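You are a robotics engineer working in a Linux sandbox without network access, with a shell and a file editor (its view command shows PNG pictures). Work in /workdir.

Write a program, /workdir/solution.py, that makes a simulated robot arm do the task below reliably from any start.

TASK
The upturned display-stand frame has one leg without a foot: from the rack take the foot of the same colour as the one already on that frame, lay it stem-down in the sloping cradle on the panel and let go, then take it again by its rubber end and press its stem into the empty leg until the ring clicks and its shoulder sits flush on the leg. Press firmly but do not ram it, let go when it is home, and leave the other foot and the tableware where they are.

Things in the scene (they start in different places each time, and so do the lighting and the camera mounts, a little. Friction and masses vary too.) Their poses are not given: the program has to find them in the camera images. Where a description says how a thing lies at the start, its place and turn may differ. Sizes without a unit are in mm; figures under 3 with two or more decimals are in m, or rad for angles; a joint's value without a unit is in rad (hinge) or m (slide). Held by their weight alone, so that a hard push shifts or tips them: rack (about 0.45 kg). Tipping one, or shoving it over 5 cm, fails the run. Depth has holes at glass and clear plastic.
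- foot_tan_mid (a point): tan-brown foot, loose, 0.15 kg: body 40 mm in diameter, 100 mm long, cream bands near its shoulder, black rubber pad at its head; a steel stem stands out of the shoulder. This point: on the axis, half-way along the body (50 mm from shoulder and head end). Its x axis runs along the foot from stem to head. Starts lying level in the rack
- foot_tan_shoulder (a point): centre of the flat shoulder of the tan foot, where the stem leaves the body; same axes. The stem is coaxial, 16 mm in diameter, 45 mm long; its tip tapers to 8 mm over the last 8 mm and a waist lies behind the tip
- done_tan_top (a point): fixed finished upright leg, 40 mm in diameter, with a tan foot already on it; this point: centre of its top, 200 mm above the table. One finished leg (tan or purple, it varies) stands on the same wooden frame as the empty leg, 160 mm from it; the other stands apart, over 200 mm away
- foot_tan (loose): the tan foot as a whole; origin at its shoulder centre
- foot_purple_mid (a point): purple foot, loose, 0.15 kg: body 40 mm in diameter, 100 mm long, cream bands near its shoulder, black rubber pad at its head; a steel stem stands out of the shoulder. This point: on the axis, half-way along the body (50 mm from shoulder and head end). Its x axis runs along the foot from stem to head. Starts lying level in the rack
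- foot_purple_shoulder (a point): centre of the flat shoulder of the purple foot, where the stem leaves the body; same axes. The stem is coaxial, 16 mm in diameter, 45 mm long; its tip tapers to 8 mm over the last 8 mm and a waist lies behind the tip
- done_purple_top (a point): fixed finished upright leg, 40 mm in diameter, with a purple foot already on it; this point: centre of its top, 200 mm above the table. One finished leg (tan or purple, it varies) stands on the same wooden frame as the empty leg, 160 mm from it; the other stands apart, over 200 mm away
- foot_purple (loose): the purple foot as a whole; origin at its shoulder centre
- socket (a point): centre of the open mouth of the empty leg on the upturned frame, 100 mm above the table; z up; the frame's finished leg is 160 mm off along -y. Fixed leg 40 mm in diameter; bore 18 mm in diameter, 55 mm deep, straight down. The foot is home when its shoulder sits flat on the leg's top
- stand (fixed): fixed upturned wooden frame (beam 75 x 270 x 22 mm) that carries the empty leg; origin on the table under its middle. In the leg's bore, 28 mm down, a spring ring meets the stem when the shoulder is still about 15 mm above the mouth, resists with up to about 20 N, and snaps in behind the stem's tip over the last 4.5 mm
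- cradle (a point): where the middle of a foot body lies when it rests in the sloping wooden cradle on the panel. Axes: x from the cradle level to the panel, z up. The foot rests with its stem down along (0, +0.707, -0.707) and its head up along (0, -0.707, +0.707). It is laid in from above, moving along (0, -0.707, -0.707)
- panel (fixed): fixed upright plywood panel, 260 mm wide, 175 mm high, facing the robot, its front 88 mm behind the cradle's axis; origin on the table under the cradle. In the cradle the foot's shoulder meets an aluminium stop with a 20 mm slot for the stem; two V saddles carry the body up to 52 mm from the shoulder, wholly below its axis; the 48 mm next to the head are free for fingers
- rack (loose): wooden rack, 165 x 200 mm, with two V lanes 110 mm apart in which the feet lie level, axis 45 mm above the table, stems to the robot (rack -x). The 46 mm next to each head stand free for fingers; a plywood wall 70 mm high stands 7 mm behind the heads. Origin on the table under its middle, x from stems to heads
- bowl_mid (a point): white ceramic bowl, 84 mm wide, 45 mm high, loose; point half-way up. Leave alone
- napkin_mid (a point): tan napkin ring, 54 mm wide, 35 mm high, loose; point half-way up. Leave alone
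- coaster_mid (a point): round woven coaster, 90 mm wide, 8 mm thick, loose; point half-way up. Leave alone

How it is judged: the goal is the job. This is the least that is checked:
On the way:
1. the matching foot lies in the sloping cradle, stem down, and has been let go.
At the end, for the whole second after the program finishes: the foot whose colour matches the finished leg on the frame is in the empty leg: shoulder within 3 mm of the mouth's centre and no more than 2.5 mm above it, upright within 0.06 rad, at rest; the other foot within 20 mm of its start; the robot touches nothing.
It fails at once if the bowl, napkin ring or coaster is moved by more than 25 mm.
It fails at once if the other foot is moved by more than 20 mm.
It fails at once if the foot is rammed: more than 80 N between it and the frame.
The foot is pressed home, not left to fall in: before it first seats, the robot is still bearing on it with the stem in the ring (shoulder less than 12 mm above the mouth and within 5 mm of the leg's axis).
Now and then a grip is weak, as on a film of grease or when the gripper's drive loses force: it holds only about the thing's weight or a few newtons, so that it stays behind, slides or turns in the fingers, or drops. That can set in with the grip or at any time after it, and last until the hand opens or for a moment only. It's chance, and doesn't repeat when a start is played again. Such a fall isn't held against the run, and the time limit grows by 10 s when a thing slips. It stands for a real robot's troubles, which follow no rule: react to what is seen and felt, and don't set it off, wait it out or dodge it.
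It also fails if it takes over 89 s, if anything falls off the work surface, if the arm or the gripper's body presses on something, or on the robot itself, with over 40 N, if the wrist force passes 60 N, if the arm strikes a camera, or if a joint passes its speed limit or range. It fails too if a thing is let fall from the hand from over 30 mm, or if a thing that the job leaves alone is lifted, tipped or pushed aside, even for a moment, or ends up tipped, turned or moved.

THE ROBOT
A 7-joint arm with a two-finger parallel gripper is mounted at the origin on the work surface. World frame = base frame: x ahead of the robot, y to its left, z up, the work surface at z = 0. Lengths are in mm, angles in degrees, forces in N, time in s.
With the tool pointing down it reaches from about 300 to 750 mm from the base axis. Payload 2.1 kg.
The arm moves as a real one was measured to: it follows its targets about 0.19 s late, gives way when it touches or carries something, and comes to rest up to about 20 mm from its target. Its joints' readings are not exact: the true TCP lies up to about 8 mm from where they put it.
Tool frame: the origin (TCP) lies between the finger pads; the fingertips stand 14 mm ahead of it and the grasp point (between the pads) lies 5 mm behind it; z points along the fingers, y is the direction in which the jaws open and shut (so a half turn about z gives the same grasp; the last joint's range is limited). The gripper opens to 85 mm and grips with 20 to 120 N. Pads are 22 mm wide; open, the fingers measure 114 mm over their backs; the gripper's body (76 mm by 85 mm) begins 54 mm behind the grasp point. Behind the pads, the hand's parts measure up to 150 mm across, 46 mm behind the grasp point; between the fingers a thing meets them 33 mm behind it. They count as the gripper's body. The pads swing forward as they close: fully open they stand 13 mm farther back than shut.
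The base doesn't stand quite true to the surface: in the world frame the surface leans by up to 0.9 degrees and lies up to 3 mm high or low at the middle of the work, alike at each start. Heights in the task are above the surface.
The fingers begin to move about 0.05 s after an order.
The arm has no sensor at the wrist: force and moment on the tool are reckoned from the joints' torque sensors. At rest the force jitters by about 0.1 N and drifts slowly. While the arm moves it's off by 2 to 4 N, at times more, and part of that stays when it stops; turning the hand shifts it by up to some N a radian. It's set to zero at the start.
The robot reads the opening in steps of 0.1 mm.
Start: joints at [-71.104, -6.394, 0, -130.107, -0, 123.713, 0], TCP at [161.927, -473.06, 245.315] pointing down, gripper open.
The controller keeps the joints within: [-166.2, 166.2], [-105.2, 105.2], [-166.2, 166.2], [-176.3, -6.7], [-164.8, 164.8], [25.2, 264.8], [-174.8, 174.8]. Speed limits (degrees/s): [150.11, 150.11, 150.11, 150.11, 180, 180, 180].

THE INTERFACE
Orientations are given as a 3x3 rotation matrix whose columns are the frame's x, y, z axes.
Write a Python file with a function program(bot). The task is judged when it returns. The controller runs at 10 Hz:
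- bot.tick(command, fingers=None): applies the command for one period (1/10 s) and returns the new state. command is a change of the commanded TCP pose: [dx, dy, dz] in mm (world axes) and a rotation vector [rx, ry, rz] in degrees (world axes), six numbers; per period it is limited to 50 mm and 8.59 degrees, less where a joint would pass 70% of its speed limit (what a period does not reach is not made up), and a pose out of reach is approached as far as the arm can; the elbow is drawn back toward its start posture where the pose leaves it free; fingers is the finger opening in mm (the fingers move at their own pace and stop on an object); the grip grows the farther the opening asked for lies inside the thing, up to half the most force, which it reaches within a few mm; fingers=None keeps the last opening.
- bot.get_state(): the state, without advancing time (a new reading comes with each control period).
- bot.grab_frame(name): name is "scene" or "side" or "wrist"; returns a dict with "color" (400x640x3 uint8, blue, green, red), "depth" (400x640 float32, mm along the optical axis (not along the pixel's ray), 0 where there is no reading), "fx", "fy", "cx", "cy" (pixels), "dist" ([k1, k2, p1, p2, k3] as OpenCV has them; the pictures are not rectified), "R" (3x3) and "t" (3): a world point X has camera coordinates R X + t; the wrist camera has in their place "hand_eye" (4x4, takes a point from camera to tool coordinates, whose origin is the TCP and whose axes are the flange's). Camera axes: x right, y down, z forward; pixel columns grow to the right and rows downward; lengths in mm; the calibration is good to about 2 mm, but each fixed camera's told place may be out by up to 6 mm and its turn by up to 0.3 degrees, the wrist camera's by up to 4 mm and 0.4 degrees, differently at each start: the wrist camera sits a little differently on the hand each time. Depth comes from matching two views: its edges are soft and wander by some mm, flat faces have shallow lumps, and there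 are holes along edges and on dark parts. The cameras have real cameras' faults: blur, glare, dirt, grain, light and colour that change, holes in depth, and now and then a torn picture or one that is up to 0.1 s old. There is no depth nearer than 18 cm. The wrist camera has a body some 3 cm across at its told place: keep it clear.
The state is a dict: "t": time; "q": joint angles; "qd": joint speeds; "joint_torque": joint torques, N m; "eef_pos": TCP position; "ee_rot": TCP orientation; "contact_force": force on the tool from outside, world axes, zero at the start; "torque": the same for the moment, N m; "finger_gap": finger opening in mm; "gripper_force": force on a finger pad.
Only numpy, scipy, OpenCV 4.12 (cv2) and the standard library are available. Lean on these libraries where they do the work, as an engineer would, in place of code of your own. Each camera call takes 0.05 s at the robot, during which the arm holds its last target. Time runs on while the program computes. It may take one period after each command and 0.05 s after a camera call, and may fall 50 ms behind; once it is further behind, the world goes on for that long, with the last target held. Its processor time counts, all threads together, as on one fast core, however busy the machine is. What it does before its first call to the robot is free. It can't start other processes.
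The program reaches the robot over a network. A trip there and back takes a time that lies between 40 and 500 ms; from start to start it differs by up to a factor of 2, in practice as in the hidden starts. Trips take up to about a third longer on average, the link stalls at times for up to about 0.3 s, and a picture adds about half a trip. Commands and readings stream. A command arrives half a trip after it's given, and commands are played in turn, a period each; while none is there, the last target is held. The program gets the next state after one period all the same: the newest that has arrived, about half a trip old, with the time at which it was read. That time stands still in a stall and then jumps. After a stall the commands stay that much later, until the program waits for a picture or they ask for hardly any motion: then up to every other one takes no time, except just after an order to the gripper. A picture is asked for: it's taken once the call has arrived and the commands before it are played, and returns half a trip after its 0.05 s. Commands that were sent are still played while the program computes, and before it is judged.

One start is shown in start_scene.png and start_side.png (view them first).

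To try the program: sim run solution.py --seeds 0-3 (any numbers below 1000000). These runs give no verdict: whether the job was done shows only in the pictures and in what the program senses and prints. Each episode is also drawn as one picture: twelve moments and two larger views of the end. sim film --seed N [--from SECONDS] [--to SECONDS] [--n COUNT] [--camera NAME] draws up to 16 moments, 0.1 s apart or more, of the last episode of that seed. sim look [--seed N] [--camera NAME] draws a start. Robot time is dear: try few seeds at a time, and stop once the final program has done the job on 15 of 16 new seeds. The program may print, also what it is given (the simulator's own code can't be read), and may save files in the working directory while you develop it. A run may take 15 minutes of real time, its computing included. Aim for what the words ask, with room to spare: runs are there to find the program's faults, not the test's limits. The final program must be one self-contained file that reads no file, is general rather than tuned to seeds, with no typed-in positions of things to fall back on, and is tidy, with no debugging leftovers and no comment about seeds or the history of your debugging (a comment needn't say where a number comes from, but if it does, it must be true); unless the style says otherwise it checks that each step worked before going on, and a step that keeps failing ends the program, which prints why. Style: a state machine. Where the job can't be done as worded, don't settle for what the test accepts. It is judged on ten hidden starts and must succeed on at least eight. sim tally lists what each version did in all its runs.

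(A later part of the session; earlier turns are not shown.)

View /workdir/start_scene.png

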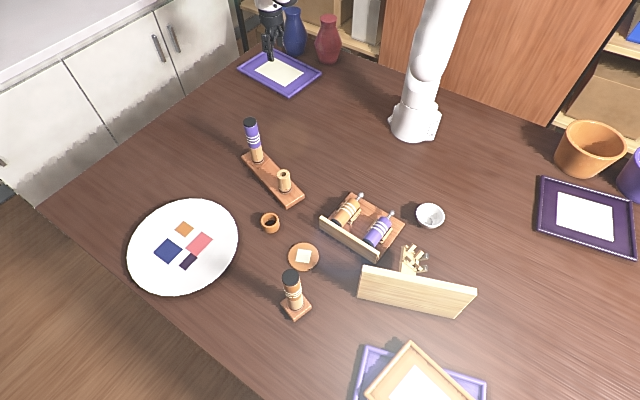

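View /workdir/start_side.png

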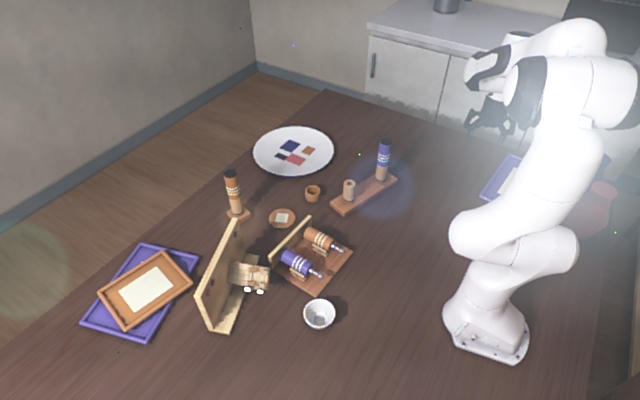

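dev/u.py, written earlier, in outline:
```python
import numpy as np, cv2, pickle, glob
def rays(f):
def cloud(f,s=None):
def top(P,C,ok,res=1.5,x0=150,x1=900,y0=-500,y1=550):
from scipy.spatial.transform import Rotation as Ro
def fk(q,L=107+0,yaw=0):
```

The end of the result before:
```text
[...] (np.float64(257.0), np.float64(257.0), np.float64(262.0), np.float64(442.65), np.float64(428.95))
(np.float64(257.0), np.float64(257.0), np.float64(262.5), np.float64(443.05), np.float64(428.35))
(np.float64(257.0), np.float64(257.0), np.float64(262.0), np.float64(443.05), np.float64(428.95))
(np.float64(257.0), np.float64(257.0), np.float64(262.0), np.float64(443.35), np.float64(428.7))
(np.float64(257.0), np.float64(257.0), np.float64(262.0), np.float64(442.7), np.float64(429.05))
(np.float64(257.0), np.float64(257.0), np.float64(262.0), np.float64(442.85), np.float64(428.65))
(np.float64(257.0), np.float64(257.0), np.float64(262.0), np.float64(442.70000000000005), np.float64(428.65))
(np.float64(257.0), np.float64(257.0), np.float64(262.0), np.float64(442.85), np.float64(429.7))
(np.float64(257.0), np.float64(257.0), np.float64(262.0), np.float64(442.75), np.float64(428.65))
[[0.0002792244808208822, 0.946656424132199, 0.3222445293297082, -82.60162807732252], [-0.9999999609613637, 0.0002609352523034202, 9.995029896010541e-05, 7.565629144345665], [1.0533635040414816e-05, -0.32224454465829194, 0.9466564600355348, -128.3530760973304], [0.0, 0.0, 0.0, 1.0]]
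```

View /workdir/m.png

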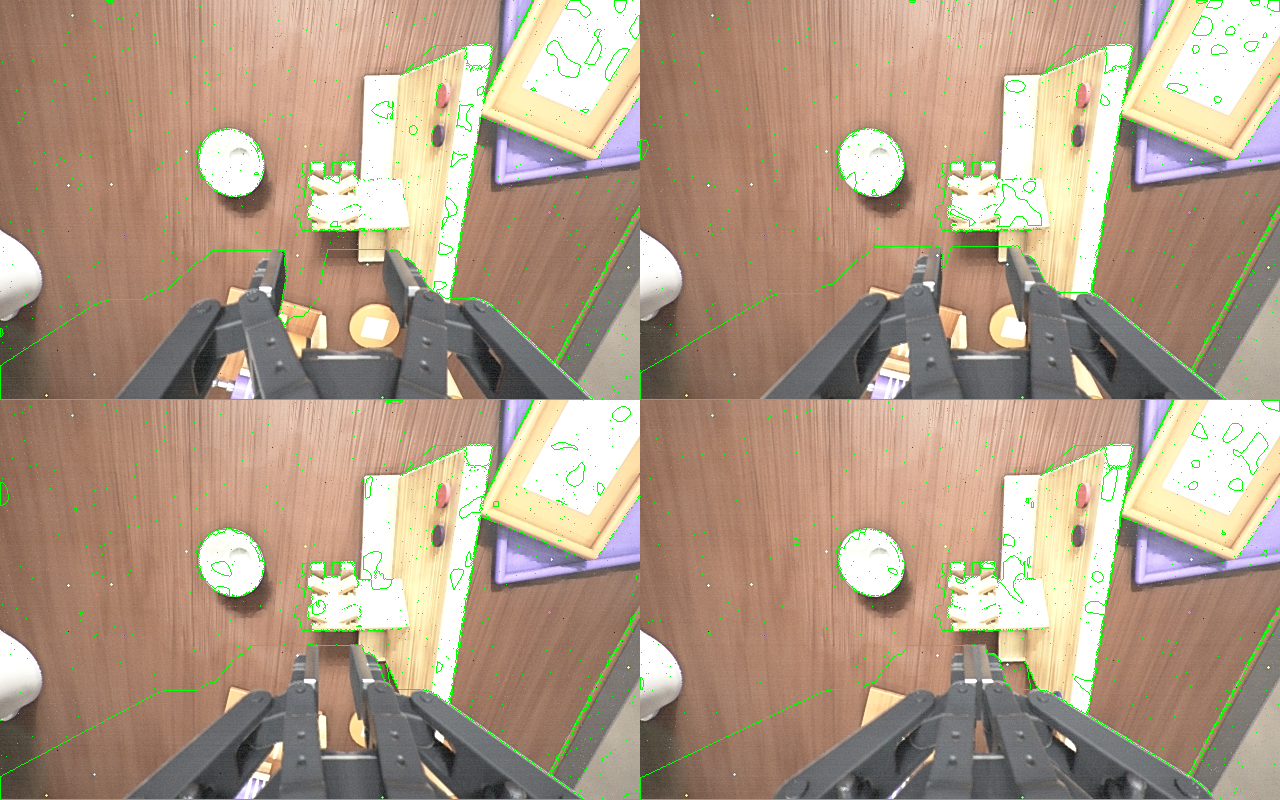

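```bash
cd /workdir; cat > dev/a9.py <<'E'
from u import *
def plane(p,n0,tol=(25,10,5)):
    c=np.array([0,0,0.]);n=np.array(n0,float)
    for t in tol:
        k=np.abs((p-c)@n)<t;c=p[k].mean(0);v=np.linalg.svd(p[k]-c,full_matrices=False)[2][2];n=v*np.sign(v@n)
    return c,n
r=[]
for fn in sorted(glob.glob('data/st/*')):
    d=pickle.load(open(fn,'rb'));H=np.full((190,300),-20.)
    for n in('scene','side'):
        f=d[n];P=cloud(f);p=P[f['depth']>0];p=p[(p[:,0]>150)&(p[:,0]<900)&(abs(p[:,1])<590)]
        c,nz=plane(p[::10],[0,0,1]);h=(p-c)@nz
        print(fn[8:10],n,np.degrees(nz[:2]),round(c[2],1),end=' | ')
        np.maximum.at(H,(((900-p[:,0])/4).astype(int),((600-p[:,1])/4).astype(int)),h)
    print()
    im=cv2.applyColorMap(np.clip(H+20,0,255).astype(np.uint8),cv2.COLORMAP_TURBO);cv2.putText(im,fn[8:10],(2,180),0,.5,(255,255,255));r.append(cv2.resize(im,None,fx=1.5,fy=1.5))
cv2.imwrite('m.png',np.vstack([np.hstack(r[i:i+4]) for i in range(0,24,4)]))
E
python3 dev/a9.py
```

View /workdir/m.png

```text
00 scene [ 0.05 -0.54] -3.0 | 00 side [-0.32 -0.34] 4.2 | 
01 scene [ 0.01 -0.11] 0.2 | 01 side [0.   0.06] 11.6 | 
02 scene [-0.03 -0.42] -5.0 | 02 side [ 0.08 -0.15] -4.2 | 
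03 scene [ 0.33 -0.4 ] -0.2 | 03 side [ 0.14 -0.34] -0.4 | 
04 scene [ 0.23 -0.29] 10.9 | 04 side [-0.04 -0.36] -5.5 | 
05 scene [ 0.19 -0.11] -3.2 | 05 side [-0.07 -0.39] 0.9 | 
06 scene [-0.06 -0.23] 4.5 | 06 side [-0.18 -0.2 ] 4.6 | 
07 scene [ 0.26 -0.3 ] 4.2 | 07 side [-0.03 -0.23] 2.7 | 
08 scene [-0.15  0.  ] -6.4 | 08 side [-0.23 -0.07] -3.3 | 
09 scene [ 0.02 -0.46] 3.4 | 09 side [-0.1  -0.55] -6.9 | 
10 scene [-0.09 -0.3 ] -0.2 | 10 side [ 0.21 -0.48] 0.8 | 
11 scene [ 0.19 -0.17] 0.8 | 11 side [-0.08 -0.32] 4.2 | 
12 scene [-0.17 -0.07] 3.0 | 12 side [-0.09 -0.26] -2.2 | 
13 scene [-0.14 -0.15] 6.6 | 13 side [ 0.24 -0.28] 2.8 | 
14 scene [-0.02 -0.47] -2.8 | 14 side [-0.25 -0.13] -4.2 | 
15 scene [-0.05 -0.49] -3.7 | 15 side [-0.15 -0.26] -1.2 | 
16 scene [ 0.02 -0.44] -5.4 | 16 side [-0.29 -0.18] 3.8 | 
17 scene [-0.04 -0.23] 1.6 | 17 side [-0.09 -0.17] 5.4 | 
18 scene [-0.07 -0.35] -5.6 | 18 side [-0.01 -0.48] 2.1 | 
19 scene [ 0.24 -0.22] 5.0 | 19 side [-0.16 -0.27] 4.7 | 
20 scene [-0.11 -0.16] 3.1 | 20 side [-0.33 -0.09] -6.5 | 
21 scene [-0.09 -0.43] 6.9 | 21 side [-0.05 -0.3 ] -2.9 | 
22 scene [ 0.2  -0.29] 2.7 | 22 side [ 0.1  -0.43] 3.3 | 
23 scene [ 0.12 -0.27] 3.1 | 23 side [ 0.02 -0.26] 0.2 |
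```

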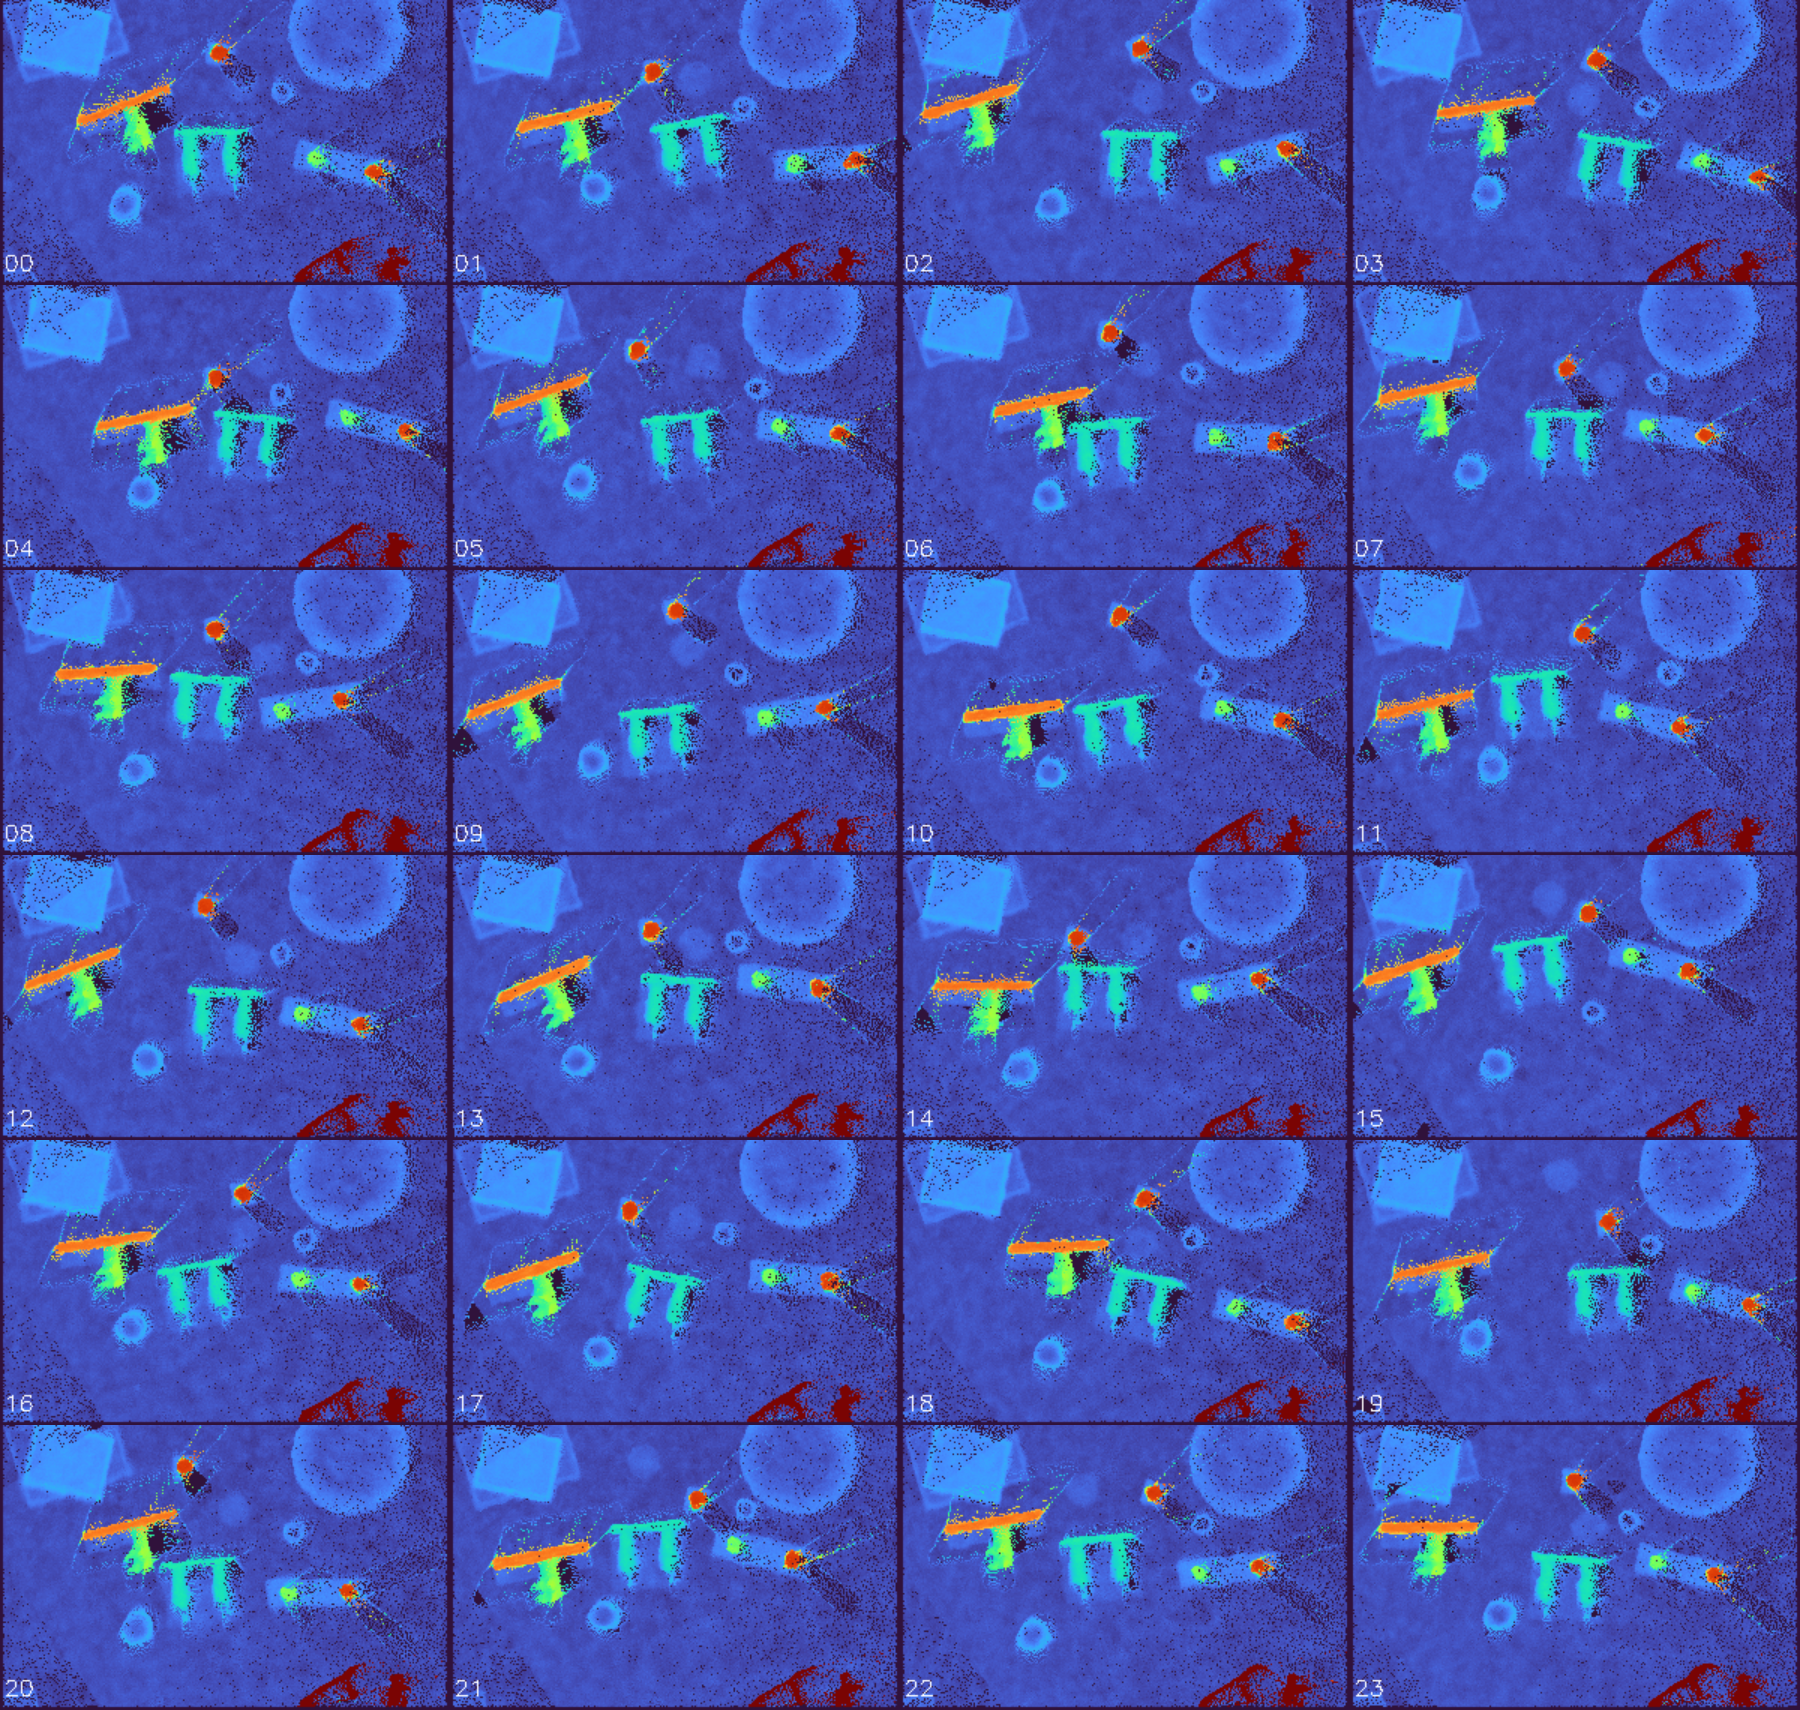

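```bash
cd /workdir; cat > solution.py <<'E'
"""Fit the matching foot to the display stand: rack -> sloping cradle -> empty leg."""
from collections import Counter, deque, namedtuple

import cv2
import numpy as np
from scipy.ndimage import uniform_filter1d
from scipy.optimize import least_squares
from scipy.spatial.transform import Rotation

# ---------------------------------------------------------------- geometry (mm, degrees)

X, Y, Z = np.eye(3)
RADIUS, HALF, STEM, STEM_RADIUS = 20.0, 50.0, 45.0, 8.0
LEG_HEIGHT, LEG_PITCH = 100.0, 160.0
PANEL_OFFSET = 88.0
CRADLE_HEIGHT = 120.0
PLATE_DEPTH = 29.5
NEAR_LIMIT = 180.0

Foot = namedtuple("Foot", "mid axis")
Place = namedtuple("Place", "origin axes")


class StepFailed(Exception):
    pass


class Dropped(Exception):
    pass


def unit(v):
    return v / np.linalg.norm(v, axis=-1, keepdims=True)


def turn(axis, degrees):
    return Rotation.from_rotvec(axis * degrees, degrees=True).as_matrix()


def turn_between(a, b):
    return Rotation.from_matrix(a @ b.T).as_rotvec(degrees=True)


def angle_between(a, b):
    return np.degrees(np.arccos(np.clip(a @ b, -1, 1)))


def heading(v):
    return np.degrees(np.arctan2(v[1], v[0]))


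def axes_from(x, y):
    y = unit(y - (y @ x) * x)
    return np.column_stack([x, y, np.cross(x, y)])


def hand_down(yaw):
    return turn(Z, yaw) @ np.diag([1.0, -1.0, -1.0])


def pitch_of(held):
    return np.degrees(np.arctan2(-held.axis[2], held.axis[0]))


def hold(x, z, pitch):
    return Foot(np.array([x, 0.0, z]), turn(Y, pitch)[:, 0])


def tool_pose(foot, jaws, held):
    rot = axes_from(foot.axis, jaws) @ turn(Y, -pitch_of(held))
    return foot.mid - rot @ held.mid, rot


def along_and_off(points, foot):
    d = points - foot.mid
    s = d @ foot.axis
    return s, np.sqrt(np.maximum(np.einsum("...i,...i", d, d) - s * s, 0))


def foot_distance(points, foot):
    s, r = along_and_off(points, foot)

    def capped(a, b):
        return np.hypot(np.maximum(a, 0), np.maximum(b, 0)) + np.minimum(np.maximum(a, b), 0)

    return np.minimum(capped(np.abs(s) - HALF, r - RADIUS),
                      capped(np.abs(s + HALF) - STEM, r - STEM_RADIUS + 1))


SIDE_HOLD = hold(-20.0, -10.0, 0.0)
END_HOLD = hold(0.0, 23.0, 90.0)

# ---------------------------------------------------------------- vision


def fit_plane(points, origin, normal, tolerances):
    for tolerance in tolerances:
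        near = points[np.abs((points - origin) @ normal) < tolerance]
        if len(near) < 100:
            raise StepFailed("too little of a flat face is in view")
        origin = near.mean(0)
        least = np.linalg.eigh(np.cov(near.T))[1][:, 0]
        normal = least * np.sign(least @ normal)
    return origin, normal


def pixel_rays(frame):
    lens = np.array([[frame["fx"], 0, frame["cx"]], [0, frame["fy"], frame["cy"]], [0, 0, 1]])
    rows, cols = frame["depth"].shape
    pixels = np.mgrid[:cols, :rows].T.astype(np.float32)
    flat = cv2.undistortPoints(pixels.reshape(-1, 1, 2), lens, np.asarray(frame["dist"]))
    return lens, np.dstack([flat.reshape(rows, cols, 2), np.ones((rows, cols), np.float32)])


class View:
    def __init__(self, frame, lens, rays, rot, eye):
        self.colour, self.depth = frame["color"], frame["depth"]
        self.lens, self.distortion = lens, np.asarray(frame["dist"])
        self.rot, self.eye, self.rays = rot, eye, rays
        self.valid = self.depth > 0
        self.points = (rays * self.depth[..., None]) @ rot.T + eye

    def table(self, around, radius):
        p = self.points[::4, ::4][self.valid[::4, ::4]]
        p = p[(np.abs(p[:, 2]) < 25) & (np.linalg.norm(p[:, :2] - around[:2], axis=1) < radius)]
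        if len(p) < 100:
            raise StepFailed("the table is not in view")
        return fit_plane(p, np.median(p, axis=0), Z, (10, 5, 3, 2.5))

    def depth_behind(self, points):
        local = (points - self.eye) @ self.rot
        pixels = cv2.projectPoints(local, np.zeros(3), np.zeros(3), self.lens, self.distortion)[0]
        u, v = np.rint(pixels[:, 0].T).astype(int)
        rows, cols = self.depth.shape
        seen = self.depth[v.clip(0, rows - 1), u.clip(0, cols - 1)]
        known = (seen > 0) & (u >= 0) & (u < cols) & (v >= 0) & (v < rows)
        return np.where(known, seen - local[:, 2], np.nan)


def purpleness(colours):
    if len(colours) < 10:
        return 0.0
    blue, green = colours[:, 0].astype(float), colours[:, 1].astype(float)
    return float(np.mean((blue - green) / (blue + green + 20)))


def gripper_mask(blind):
    solid = cv2.morphologyEx(blind.astype(np.uint8), cv2.MORPH_OPEN, np.ones((3, 3), np.uint8))
    labels = cv2.connectedComponents(solid)[1]
    return (labels == np.bincount(labels[-1], solid[-1]).argmax()) & (solid > 0)


def camera_shift(frame):
    top, left, right, distance = 254.2, 259.9, 440.0, 140.0
    mask = gripper_mask(frame["depth"] == 0)
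    v = np.median(mask[:, np.r_[215:245, 375:405]].argmax(0))
    row = int(np.clip(v, 0, 360))
    u0 = np.median([230 + mask[row + k, 230:].argmin() for k in range(12, 32)])
    u1 = np.median([390 + mask[row + k, 390:].argmin() - 0.9 * (k - 15) for k in range(2, 30)])

    def point(u, v, z):
        return z * np.array([(u - frame["cx"]) / frame["fx"], (v - frame["cy"]) / frame["fy"], 1])

    shift = point(left, top, distance) - point(u0, v, distance * (right - left) / max(u1 - u0, 1))
    if np.linalg.norm(shift) > 7:
        raise StepFailed("the fingers are not seen where they should be")
    return shift


def patch(x0, x1, y0, y1, step=10):
    return np.mgrid[x0:x1 + 1:step, y0:y1 + 1:step].reshape(2, -1).T


PANEL_PLAN = [(patch(0, 0, -10, 10), 70, 135), (patch(20, 60, -10, 20), 60, 135),
              (patch(93, 93, -125, 125), 150, 195),
              (np.vstack([patch(93, 93, -150, -140, 5), patch(93, 93, 140, 150, 5)]), -99, 150)]
FRAME_PLAN = [(patch(-12, 12, -12, 12, 6), 75, 115), (patch(-12, 12, -172, -148, 6), 160, 220),
              (patch(-20, 20, -120, -40, 20), 10, 40)]
RACK_PLAN = [(patch(-45, 45, -10, 10), 50, 80), (patch(-45, 45, 100, 120), 50, 80),
             (patch(62, 62, -35, 145), 55, 85), (patch(-45, 35, 45, 65), -99, 35)]


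class HeightMap:
    CELL, REACH = 5.0, 900.0

    def __init__(self, views):
        size = int(2 * self.REACH / self.CELL)
        self.height = np.zeros((size, size), np.float32)
        clouds, colours = [], []
        for view in views:
            origin, up = view.table(np.zeros(3), self.REACH)
            p, c = view.points[view.valid], view.colour[view.valid]
            p[:, 2] = (p - origin) @ up
            reach = np.hypot(p[:, 0], p[:, 1])
            keep = (reach > 200) & (reach < self.REACH) & (p[:, 2] > 8) & (p[:, 2] < 220)
            clouds.append(p[keep])
            colours.append(c[keep])
        self.points, self.colours = np.vstack(clouds), np.vstack(colours)
        np.maximum.at(self.height, self.cells(self.points), self.points[:, 2].astype(np.float32))
        self.height = cv2.medianBlur(self.height, 3)

    def cells(self, points):
        index = ((points[..., :2] + self.REACH) / self.CELL).astype(int).clip(0, len(self.height) - 1)
        return index[..., 0], index[..., 1]

    def find(self, name, plan):
        _, low, high = plan[0]
        spots = (np.argwhere((self.height > low) & (self.height < high)) + 0.5) * self.CELL - self.REACH
        spots = spots[(spots[:, 0] > 250) & (np.hypot(*spots.T) < 780)]
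        if not len(spots):
            raise StepFailed(f"the {name} is not in view")
        yaws = np.arange(-60, 61, 3.0)
        score = np.zeros((len(yaws), len(spots)))
        for row, yaw in zip(score, yaws):
            for samples, low, high in plan:
                h = self.height[self.cells(spots[:, None] + samples @ turn(Z, yaw)[:2, :2].T)]
                row += ((h > low) & (h < high)).mean(1) / len(plan)
        self.score = score.max()
        if score.max() < 0.75:
            raise StepFailed(f"the {name} is not recognised")
        best = spots[score.max(0).argmax()]
        i, j = np.nonzero((score > score.max() - 0.03) & (np.linalg.norm(spots - best, axis=1) < 20))
        return Place(np.append(spots[j].mean(0), 0.0), turn(Z, yaws[i].mean()))

    def purpleness(self, centre, radius, low, high):
        p = self.points
        near = np.linalg.norm(p[:, :2] - centre[:2], axis=1) < radius
        return purpleness(self.colours[near & (p[:, 2] > low) & (p[:, 2] < high)])

    def highest(self, start, end, radius):
        lane = np.zeros(self.height.shape, np.uint8)
        ends = [tuple(int(i) for i in self.cells(p)[::-1]) for p in (start, end)]
        cv2.line(lane, *ends, 1, int(2 * radius / self.CELL))
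        return float(self.height[lane > 0].max())


def fit_cylinder(points, foot):
    across = np.linalg.svd(foot.axis[None])[2][1:]

    def moved(v):
        return Foot(foot.mid + v[:2] @ across, unit(foot.axis + v[2:] @ across / HALF))

    fit = least_squares(lambda v: along_and_off(points, moved(v))[1] - RADIUS, np.zeros(4),
                        loss="cauchy", f_scale=1.0, ftol=1e-4)
    return moved(fit.x)


def place_along_axis(view, foot):
    s = np.arange(-170.0, 171.0)
    line = foot.mid + s[:, None] * foot.axis
    to_eye = view.eye - foot.mid
    facing = unit(to_eye - (to_eye @ foot.axis) * foot.axis)
    side = np.cross(facing, foot.axis)

    def votes(radius, angles, tolerance):
        rim = [radius * (np.cos(a) * facing + np.sin(a) * side) for a in np.radians(angles)]
        gap = np.array([view.depth_behind(line + r) for r in rim])
        return ((np.abs(gap) < tolerance) * 1.0 - (gap > tolerance)).mean(0)

    body = uniform_filter1d(votes(RADIUS, (-30, -15, 0, 15, 30), 4.0), 101, mode="constant")
    i = int(np.flatnonzero(body > body.max() - 0.005).mean().clip(95, len(s) - 96))
    stem = votes(STEM_RADIUS - 1, (-20, 0, 20), 7.0)
    behind, ahead = stem[i - 90:i - 55].mean(), stem[i + 56:i + 91].mean()
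    return Foot(line[i], foot.axis * (1 if behind >= ahead else -1)), body[i]


def find_foot(view, near, radius, purple):
    region = view.valid & (np.linalg.norm(view.points - near, axis=2) < radius) & (view.points[..., 2] > 12)
    weight = cv2.blur(view.valid.astype(np.float32), (5, 5))
    smooth = view.rays * (cv2.blur(view.depth, (5, 5)) / np.maximum(weight, 0.01))[..., None]
    v, u = np.nonzero(region[2:-2, 2:-2])
    v, u = v + 2, u + 2
    normals = np.cross(smooth[v + 2, u] - smooth[v - 2, u], smooth[v, u + 2] - smooth[v, u - 2]) @ view.rot.T
    normals = unit(normals + 1e-9)
    points, colours = view.points[v, u], view.colour[v, u]
    centres = points - RADIUS * normals
    rng = np.random.default_rng(0)
    left = np.arange(len(points))
    for _ in range(4):
        if len(left) < 200:
            break
        sample = rng.choice(left, min(len(left), 1500), replace=False)
        c, n = centres[sample], normals[sample]
        a, b = rng.integers(len(sample), size=(2, 6000))
        span = np.linalg.norm(c[a] - c[b], axis=1)
        axis = (c[a] - c[b]) / np.maximum(span, 1)[:, None]
        square = (np.abs((axis * n[a]).sum(1)) < 0.2) & (np.abs((axis * n[b]).sum(1)) < 0.2)
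        pairs = np.flatnonzero((span > 25) & (span < 90) & square & ((n[a] * n[b]).sum(1) < 0.95))[:200]
        if not len(pairs):
            break

        def support(foot):
            s, r = along_and_off(c, foot)
            return (r < 4) & (np.abs(s) < 65) & (np.abs(n @ foot.axis) < 0.3)

        foot = max((Foot((c[a[k]] + c[b[k]]) / 2, axis[k]) for k in pairs), key=lambda f: support(f).sum())
        foot, _ = place_along_axis(view, fit_cylinder(points[sample[support(foot)]], foot))
        s, r = along_and_off(points, foot)
        on = (np.abs(s) < HALF - 5) & (np.abs(r - RADIUS) < 3) & (np.linalg.norm(np.cross(centres - foot.mid, foot.axis), axis=1) < 8)
        if on.sum() > 100:
            foot, score = place_along_axis(view, fit_cylinder(points[on], foot))
            shade = purpleness(colours[on])
            debug("foot", foot.mid, foot.axis, score, shade, on.sum())
            if score > 0.5 and (shade > 0) == purple:
                return foot
        left = left[foot_distance(points[left], foot) > 4]
    return None


def find_cradle(view, guess):
    floor, up = view.table(guess.origin, 350)
    p = view.points[view.valid]
    p = p[np.linalg.norm(p - guess.origin - 100 * Z, axis=1) < 200]
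    height = (p - floor) @ up
    x, y, _ = ((p - guess.origin) @ guess.axes).T
    face = p[(np.abs(x - PANEL_OFFSET) < 25) & (np.abs(y) < 115) & (height > 30) & (height < 165)]
    if len(face) < 300:
        raise StepFailed("the panel is not in view")
    wall, inward = fit_plane(face, np.median(face, axis=0), guess.axes[:, 0], (10, 4, 2, 2))
    axes = axes_from(up, inward)[:, [1, 2, 0]]
    origin = guess.origin + ((floor - guess.origin) @ up) * up
    origin = origin + ((wall - origin) @ axes[:, 0] - PANEL_OFFSET) * axes[:, 0]
    x, y, z = ((p - origin) @ axes).T
    plate = (x > 35) & (x < 78) & (np.abs(y) < 55) & (z > 68) & (z < 95)
    offsets = (y + z - CRADLE_HEIGHT + PLATE_DEPTH * np.sqrt(2))[plate]
    if plate.sum() < 100 or np.mean(np.abs(offsets - np.median(offsets)) < 2.5) < 0.6:
        raise StepFailed("the cradle's plate is not in view")
    debug("cradle", origin, np.median(offsets), plate.sum(), heading(axes[:, 0]), up)
    return Place(origin + np.median(offsets) * axes[:, 1], axes)


def find_top(view, guess, height):
    floor, up = view.table(guess, 300)
    h = (view.points - floor) @ up
    near = view.valid & (np.linalg.norm(view.points[..., :2] - guess[:2], axis=2) < 40)
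    high = h[near & (h > height - 10) & (h < height + 25)]
    if len(high) < 100:
        raise StepFailed("the leg's top is not in view")
    level = np.median(high[high > np.percentile(high, 90) - 4])
    top = cv2.morphologyEx((near & (np.abs(h - level) < 4)).astype(np.uint8), cv2.MORPH_CLOSE, np.ones((3, 3), np.uint8))
    outline = max(cv2.findContours(top, cv2.RETR_EXTERNAL, cv2.CHAIN_APPROX_NONE)[0], key=cv2.contourArea)[:, 0]
    rays = view.rays[outline[:, 1], outline[:, 0]] @ view.rot.T
    rim = view.eye + rays * ((level + (floor - view.eye) @ up) / (rays @ up))[:, None]
    fit = least_squares(lambda c: np.linalg.norm(rim[:, :2] - c[:2], axis=1) - c[2],
                        np.append(rim[:, :2].mean(0), RADIUS), loss="cauchy", f_scale=0.7)
    debug("top", fit.x, level, np.median(np.abs(fit.fun)), up)
    if abs(fit.x[2] - RADIUS) > 3 or np.median(np.abs(fit.fun)) > 1.2:
        raise StepFailed("the leg's top is not round")
    return np.append(fit.x[:2], rim[:, 2].mean()), up, level


def debug(*a):
    print(*[np.round(x, 3) if isinstance(x, (float, np.ndarray, np.floating)) else x for x in a])

# ---------------------------------------------------------------- motion


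LINKS = [(0, 333, 0), (0, 0, -90), (0, 316, 90), (82.5, 0, 90), (-82.5, 384, -90), (0, 0, 90), (88, 0, 90)]
DITHER = np.array([0.35, -0.3, 0.3, 0.65, -1.3, 0.5, 2.2])


def jacobian(state):
    rot, origin, columns = np.eye(3), np.zeros(3), []
    for (a, d, twist), q in zip(LINKS, state["q"]):
        origin = origin + a * rot[:, 0]
        rot = rot @ turn(X, twist) @ turn(Z, q)
        origin = origin + d * rot[:, 2]
        columns.append(np.r_[np.radians(np.cross(rot[:, 2], state["eef_pos"] - origin)), rot[:, 2]])
    return np.array(columns).T


class Arm:
    def __init__(self, bot):
        self.bot = bot
        self.state = bot.get_state()
        self.goal = self.sent = self.pose
        self.trim = np.zeros(6)
        self.past = deque([(*self.goal, self.trim)] * 7, maxlen=7)
        self.errors = deque(maxlen=2)
        self.sign = 1
        self.fingers = None
        self.holding = False
        self.optics, self.shift = {}, None

    @property
    def pose(self):
        return np.array(self.state["eef_pos"]), np.array(self.state["ee_rot"])

    @property
    def force(self):
        return np.array(self.state["contact_force"])

    def step(self, pos, rot, dither=0.0, learn=None, force_limit=25.0):
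        self.sign = -self.sign
        offset = self.trim + (self.sign * dither * jacobian(self.state) @ DITHER if dither else 0)
        target = pos + offset[:3], Rotation.from_rotvec(offset[3:], degrees=True).as_matrix() @ rot
        command = np.r_[target[0] - self.sent[0], turn_between(target[1], self.sent[1])]
        self.state = self.bot.tick(command, self.fingers)
        self.goal, self.sent = (pos, rot), target
        self.past.append((pos, rot, self.trim))
        now = self.pose
        self.errors.append(np.r_[pos - now[0], turn_between(rot, now[1])])
        if learn is not None:
            lag = np.mean([np.r_[p - now[0], turn_between(r, now[1])] + t for p, r, t in list(self.past)[:4]], axis=0)
            change = 0.3 * (lag - self.trim)
            change[:3] = learn @ change[:3]
            self.trim = self.trim + change
        if self.holding and self.state["finger_gap"] < 2 * RADIUS - 7:
            raise Dropped
        if np.linalg.norm(self.force) > force_limit:
            raise StepFailed(f"the hand met {np.linalg.norm(self.force):.0f} N of resistance")

    @property
    def error(self):
        return np.mean(self.errors, axis=0)

    def move(self, *poses, speed=320.0, spin=65.0, blend=5, **options):
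        path = [np.r_[self.goal[0], Rotation.from_matrix(self.goal[1]).as_quat()]]
        last = self.goal
        for pos, rot in poses:
            rotvec = turn_between(rot, last[1])
            ticks = int(np.ceil(10 * max(np.linalg.norm(pos - last[0]) / speed, np.linalg.norm(rotvec) / spin, 0.1)))
            for u in np.arange(1, ticks + 1) / ticks:
                quat = (Rotation.from_rotvec(u * rotvec, degrees=True) * Rotation.from_matrix(last[1])).as_quat()
                path.append(np.r_[last[0] + u * (pos - last[0]), quat * np.sign(quat @ path[-1][3:])])
            last = pos, rot
        padded = np.pad(path[1:], ((0, blend - 1), (0, 0)), mode="edge")
        padded = np.vstack([[path[0]] * (blend - 1), padded]) if blend > 1 else padded
        for row in np.lib.stride_tricks.sliding_window_view(padded, blend, axis=0).mean(2):
            self.step(row[:3], Rotation.from_quat(row[3:]).as_matrix(), **options)

    def wait(self, ticks, **options):
        for _ in range(ticks):
            self.step(*self.goal, **options)

    def settle(self, tolerance=1.0, ticks=25):
        self.wait(4, dither=1.0)
        for i in range(ticks):
            self.step(*self.goal, dither=1.0, learn=np.eye(3))
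            if i > 1 and np.linalg.norm(self.error[:3]) < tolerance and np.linalg.norm(self.error[3:]) < 0.7:
                break
        debug("settle", self.state["t"], i, self.error, self.trim)
        if np.linalg.norm(self.error[:3]) > 4:
            raise StepFailed("the arm does not reach its target")

    def slide(self, pos, speed, **options):
        way = unit(pos - self.goal[0])
        self.move((pos, self.goal[1]), speed=speed, blend=3, dither=1.0, learn=np.eye(3) - np.outer(way, way), **options)

    def close(self):
        self.fingers = 2 * RADIUS - 15
        gaps = []
        for _ in range(25):
            self.wait(1)
            gaps.append((self.state["t"], self.state["finger_gap"]))
            if len(gaps) > 2 and gaps[-1][1] < 2 * RADIUS + 4 and gaps[-1][0] > gaps[-2][0] and gaps[-2][1] - gaps[-1][1] < 0.4:
                break
        debug("closed", self.state["t"], self.state["finger_gap"], self.state["gripper_force"], self.force)
        if abs(self.state["finger_gap"] - 2 * RADIUS) > 4:
            raise StepFailed("the fingers did not close on the foot")
        self.holding = True

    def open(self, gap):
        self.holding, self.fingers = False, gap
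        for _ in range(20):
            self.wait(1, force_limit=45.0)
            if self.state["finger_gap"] > min(gap - 3, 50):
                return
        raise StepFailed("the fingers do not open")

    def look(self, camera="wrist"):
        if camera == "wrist":
            self.wait(3)
        for _ in range(4):
            frame = self.bot.grab_frame(camera)
            self.state = self.bot.get_state()
            speed = jacobian(self.state) @ self.state["qd"]
            if camera != "wrist" or (np.linalg.norm(speed[:3]) < 8 and np.linalg.norm(speed[3:]) < 1.5):
                break
            debug("moving", speed)
        if camera not in self.optics:
            self.optics[camera] = pixel_rays(frame)
        if camera != "wrist":
            rot = np.asarray(frame["R"]).T
            return View(frame, *self.optics[camera], rot, -rot @ frame["t"])
        if self.shift is None:
            self.shift = camera_shift(frame)
            debug("shift", self.shift)
        mount = np.asarray(frame["hand_eye"])
        pos, rot = self.pose
        return View(frame, *self.optics[camera], rot @ mount[:3, :3], pos + rot @ (mount[:3] @ np.append(self.shift, 1)))

    def in_hand(self, foot):
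        pos, rot = self.pose
        mid, axis = (foot.mid - pos) @ rot, foot.axis @ rot
        debug("in hand", mid, axis)
        return hold(mid[0], mid[2], pitch_of(Foot(mid, axis)))

# ---------------------------------------------------------------- the job


class Job:
    def __init__(self, bot):
        self.arm = Arm(bot)

    def survey(self):
        self.map = HeightMap([self.arm.look("scene"), self.arm.look("side")])
        self.cradle = self.map.find("panel", PANEL_PLAN)
        frame = self.map.find("frame", FRAME_PLAN)
        rack = self.map.find("rack", RACK_PLAN)
        self.socket = frame.origin + LEG_HEIGHT * Z
        wanted = self.map.purpleness(frame.origin - LEG_PITCH * frame.axes[:, 1], 32, 110, 190)
        lanes = [rack.origin + 45 * Z + y * rack.axes[:, 1] for y in (0, 110)]
        shades = [self.map.purpleness(lane, 30, 50, 75) for lane in lanes]
        debug("survey", self.cradle.origin, heading(self.cradle.axes[:, 0]), self.socket, lanes[0], wanted, shades)
        self.purple = wanted > 0
        self.foot = Foot(lanes[np.argmax(shades) if self.purple else np.argmin(shades)], rack.axes[:, 0])
        return self.locate

    def locate(self):
        arm = self.arm
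        rot = hand_down(heading(self.foot.axis))
        over = self.foot.mid + 20 * self.foot.axis
        arm.move((arm.goal[0] + 15 * Z, arm.goal[1]), (np.append(over[:2], 260), rot), (over + 100 * Z, rot), speed=400.0)
        self.foot = find_foot(arm.look(), self.foot.mid, 75, self.purple)
        if self.foot is None:
            raise StepFailed("the foot is not in view")
        return self.pick

    def pick(self):
        arm = self.arm
        pos, rot = tool_pose(self.foot, np.cross(self.foot.axis, Z), SIDE_HOLD)
        arm.fingers = 66.0
        arm.move((pos - 45 * rot[:, 2], rot), speed=150.0, blend=3, dither=1.0)
        arm.settle(1.5)
        arm.slide(pos, 60.0)
        arm.settle()
        arm.close()
        self.held = arm.in_hand(self.foot)
        arm.look()
        arm.move((pos + 30 * Z, rot), speed=80.0, blend=3)
        arm.look()
        return self.carry

    def rest(self):
        origin, axes = self.cradle
        return Foot(origin + CRADLE_HEIGHT * axes[:, 2], axes @ unit(Z - Y)), -axes[:, 0], axes @ unit(Z + Y)

    def carry(self):
        arm = self.arm
        rest, jaws, out = self.rest()
        pos, rot = tool_pose(rest, jaws, self.held)
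        spot = pos + 100 * out + 85 * jaws
        here, now = arm.goal
        arm.move((np.append(here[:2], 240), now), (np.append(spot[:2], 240), rot), (spot, rot))
        self.cradle = find_cradle(arm.look(), self.cradle)
        return self.lay

    def lay(self):
        arm = self.arm
        rest, jaws, out = self.rest()
        pos, rot = tool_pose(rest, jaws, self.held)
        high = pos + 6 * rest.axis
        arm.move((high + 70 * out, rot), (high + 30 * out, rot), speed=150.0, blend=4, dither=1.0)
        arm.settle()
        arm.slide(high + 4 * out, 40.0)
        arm.move((high - out, rot), (pos - out, rot), speed=20.0, blend=2, dither=1.0)
        arm.wait(6, dither=1.0)
        debug("laid", arm.state["t"], arm.error[:3] @ rot, arm.force @ rot)
        arm.open(64.0)
        arm.move((pos + 55 * out, rot), speed=120.0, blend=3)
        return self.inspect

    def inspect(self):
        arm = self.arm
        rest, jaws, out = self.rest()
        pos, rot = tool_pose(rest, jaws, END_HOLD)
        arm.fingers = 85.0
        arm.move((pos + 50 * rest.axis + 55 * out, rot))
        view = arm.look()
        self.foot = find_foot(view, rest.mid, 75, self.purple)
        if self.foot is None:
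            raise StepFailed("the foot is not in view")
        debug("rest err", (self.foot.mid - rest.mid) @ axes_from(rest.axis, jaws), self.foot.axis @ axes_from(rest.axis, jaws))
        return self.regrasp

    def regrasp(self):
        arm = self.arm
        rest, jaws, out = self.rest()
        pos, rot = tool_pose(Foot(self.foot.mid, rest.axis), jaws, END_HOLD)
        arm.fingers = 66.0
        arm.move((pos - 50 * rot[:, 2], rot), speed=150.0, blend=3, dither=1.0)
        arm.settle(1.5)
        arm.slide(pos, 60.0)
        arm.settle()
        arm.close()
        self.held = arm.in_hand(Foot(self.foot.mid, rest.axis))
        arm.look()
        arm.move((pos + 30 * out + 4 * rest.axis, rot), speed=80.0, blend=3)
        arm.look()
        return self.align

    def align(self):
        arm = self.arm
        _, jaws, _ = self.rest()
        pos, rot = tool_pose(Foot(self.socket + (HALF + STEM + 20) * Z, Z), jaws, self.held)
        spot = pos + 60 * rot[:, 0]
        here, now = arm.goal
        arm.move((np.append(here[:2], 230), now), (np.append((0.6 * here + 0.4 * spot)[:2], 270), rot), (spot, rot))
        self.socket, self.up, _ = find_top(arm.look(), self.socket, LEG_HEIGHT)
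        return self.insert

    def insert(self):
        arm = self.arm
        _, jaws, _ = self.rest()
        up = self.up
        home, rot = tool_pose(Foot(self.socket + HALF * up, up), jaws, self.held)
        arm.move((home + (STEM + 10) * up, rot), speed=120.0, blend=3, dither=1.0)
        arm.settle(0.8)
        arm.slide(home + (STEM + 2) * up, 30.0)
        arm.move((home + 18 * up, rot), speed=25.0, blend=1, dither=1.0)
        base = arm.force @ up
        for i in range(60):
            arm.step(arm.goal[0] - 1.5 * up, rot, dither=1.0, force_limit=45.0)
            debug("press", arm.state["t"], (arm.goal[0] - home) @ up, (arm.pose[0] - home) @ rot, arm.error[3:], arm.force @ rot)
            if arm.force @ up - base > 26:
                break
        arm.move((home, rot), speed=100.0, blend=2, force_limit=45.0)
        arm.wait(2, force_limit=45.0)
        arm.open(85.0)
        arm.move((home + 60 * up, rot), (home + 100 * up + 50 * rot[:, 0], rot), speed=200.0)
        find_top(arm.look(), self.socket, 2 * LEG_HEIGHT)


def program(bot):
    job = Job(bot)
    state = job.survey
    while state:
        print(f"{job.arm.state['t']:5.1f} s  {state.__name__}")
        try:
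            state = state()
        except (StepFailed, Dropped) as why:
            print("stopped:", repr(why))
            return
E
cat > dev/rec.py <<'E'
import pickle, os, time, traceback, numpy as np
NS={'__name__':'sol'}
exec(compile(open('/workdir/solution.py').read(),'solution.py','exec'),NS)
class Rec:
    def __init__(s,b): s.b=b;s.log=[];s.pics=[]
    def tick(s,c,f=None):
        st=s.b.tick(c,f);s.log.append((np.array(c),f,st));return st
    def get_state(s): return s.b.get_state()
    def grab_frame(s,n):
        f=s.b.grab_frame(n);s.pics.append((n,f,s.b.get_state()));return f
def program(bot):
    np.set_printoptions(suppress=True,linewidth=200,precision=3)
    r=Rec(bot)
    try: NS['program'](r)
    except Exception: print(traceback.format_exc())
    finally:
        name=f'/workdir/data/run_{os.getpid()}.pkl';print(name)
        pickle.dump((r.log,r.pics),open(name,'wb'))
E
cat > dev/t_survey.py <<'E'
from u import *
import sys,time;sys.path.insert(0,'.')
import solution as S
for fn in sorted(glob.glob('data/st/*')):
    d=pickle.load(open(fn,'rb'));t=time.process_time()
    vs=[S.View(d[n],*S.pixel_rays(d[n]),d[n]['R'].T,-d[n]['R'].T@d[n]['t']) for n in('scene','side')]
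    m=S.HeightMap(vs);t1=time.process_time();o=[]
    for n,p in(('p',S.PANEL_PLAN),('f',S.FRAME_PLAN),('r',S.RACK_PLAN)):
        r=m.find(n,p);o.append(r);print(n,r.origin[:2].round(),round(S.heading(r.axes[:,0])),round(getattr(m,'score',0),2),end=' | ')
    fr,rack=o[1:]
    print(np.array([m.purpleness(fr.origin-160*fr.axes[:,1],32,110,190)]+[m.purpleness(rack.origin+y*rack.axes[:,1],30,50,75) for y in(0,110)]),S.camera_shift(d['wrist']),round(t1-t,2),round(time.process_time()-t1,2))
E
OMP_NUM_THREADS=1 OPENBLAS_NUM_THREADS=1 python3 dev/t_survey.py
```

```text
p [537. 224.] 22 0.99 | f [ 477. -244.] -13 1.0 | r [488. -19.] 2 1.0 | [ 0.16 -0.12  0.14] [-0.58 -1.99 -2.53] 0.27 0.16
p [501. 258.] 14 0.99 | f [ 466. -322.] 3 1.0 | r [518. -96.] 10 1.0 | [-0.17  0.1  -0.14] [-0.29  0.56  1.  ] 0.17 0.16
p [542. 367.] 20 0.99 | f [ 456. -277.] 17 0.99 | r [476. -90.] -2 1.0 | [ 0.14  0.14 -0.14] [ 2.36 -1.12 -0.9 ] 0.15 0.17
p [522. 209.] 11 1.0 | f [ 472. -340.] -16 0.97 | r [ 453. -148.] -9 1.0 | [ 0.14  0.12 -0.13] [-1.24 -1.37  0.39] 0.12 0.17
p [456. 183.] 12 0.99 | f [ 546. -326.] -13 0.97 | r [ 482. -118.] -5 1.0 | [-0.17  0.08 -0.16] [-0.42  2.37 -3.26] 0.08 0.1
p [527. 318.] 18 0.99 | f [ 522. -280.] -6 1.0 | r [490. -72.] 7 1.0 | [-0.16  0.1  -0.12] [-0.91  3.81 -1.06] 0.08 0.11
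p [498. 189.] 13 0.98 | f [ 492. -246.] -2 1.0 | r [471.  -7.] 7 1.0 | [ 0.15 -0.13  0.13] [-1.21 -0.12  2.67] 0.1 0.12
p [534. 360.] 11 1.0 | f [ 522. -192.] -8 0.99 | r [493. -21.] 0 1.0 | [-0.15  0.11 -0.11] [1.01 0.39 0.12] 0.11 0.12
p [535. 293.] 8 0.99 | f [ 524. -154.] 10 1.0 | r [544.  -6.] -3 1.0 | [-0.17  0.11 -0.11] [ 1.17 -0.53 -0.55] 0.13 0.13
p [473. 386.] 21 0.98 | f [ 505. -242.] 10 1.0 | r [467. -10.] 6 1.0 | [ 0.15  0.12 -0.12] [-1.74  0.66  0.19] 0.14 0.18
p [431. 276.] 10 1.0 | f [ 529. -263.] -11 1.0 | r [490. -25.] 10 1.0 | [ 0.14  0.12 -0.13] [ 2.28 -1.   -2.86] 0.1 0.11
p [449. 361.] 17 0.98 | f [ 523. -128.] -16 1.0 | r [561.  66.] 6 1.0 | [-0.15 -0.12  0.11] [-1.   -1.86 -3.14] 0.22 0.14
p [515. 367.] 21 0.99 | f [ 475. -208.] -10 1.0 | r [469. -51.] -3 1.0 | [ 0.15  0.12 -0.12] [-0.02  1.06  2.18] 0.11 0.14
p [488. 302.] 26 1.0 | f [ 568. -228.] -9 1.0 | r [500. -57.] -4 1.0 | [-0.15 -0.12  0.13] [-2.03  0.41  1.5 ] 0.61 0.11
p [456. 368.] 2 0.99 | f [ 532. -203.] 13 0.99 | r [535.  22.] -1 1.0 | [-0.16 -0.14  0.13] [-1.07 -1.01 -0.35] 0.1 0.14
p [519. 398.] 18 1.0 | f [ 630. -150.] -15 1.0 | r [612.  58.] 9 1.0 | [-0.16 -0.12  0.11] [3.39 0.41 1.5 ] 0.12 0.11
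p [536. 292.] 10 0.98 | f [ 524. -204.] -3 0.99 | r [511.  17.] 11 1.0 | [-0.16  0.11 -0.11] [ 0.44 -1.92  0.23] 0.09 0.11
p [467. 338.] 19 0.99 | f [ 535. -256.] -4 0.99 | r [466.  -9.] -13 1.0 | [-0.15 -0.12  0.08] [0.65 2.23 1.61] 0.14 0.19
p [523. 164.] 1 1.0 | f [ 454. -297.] -15 0.99 | r [462. -91.] -14 1.0 | [ 0.13 -0.12  0.1 ] [-0.75 -2.35  0.66] 0.12 0.17
p [475. 313.] 18 0.97 | f [ 495. -316.] -14 1.0 | r [ 490. -135.] 3 1.0 | [-0.16  0.14 -0.13] [ 2.05 -0.54 -1.89] 0.11 0.12
p [546. 213.] 15 0.98 | f [ 450. -169.] 2 1.0 | r [477.  12.] 6 1.0 | [ 0.14  0.13 -0.14] [-0.23  0.51  0.73] 0.1 0.11
p [461. 328.] 12 0.99 | f [ 578. -160.] -14 1.0 | r [570.  18.] 3 1.0 | [-0.13 -0.08  0.12] [-0.22  1.79  0.7 ] 0.1 0.12
p [550. 325.] 10 0.99 | f [ 507. -200.] 5 0.97 | r [540.  12.] 6 1.0 | [-0.16  0.12 -0.12] [-0.79 -0.22 -1.61] 0.1 0.11
p [532. 374.] 3 0.98 | f [ 536. -218.] -13 1.0 | r [477. -34.] -4 1.0 | [-0.18  0.12 -0.14] [-0.49 -1.05  1.88] 0.16 0.12
```

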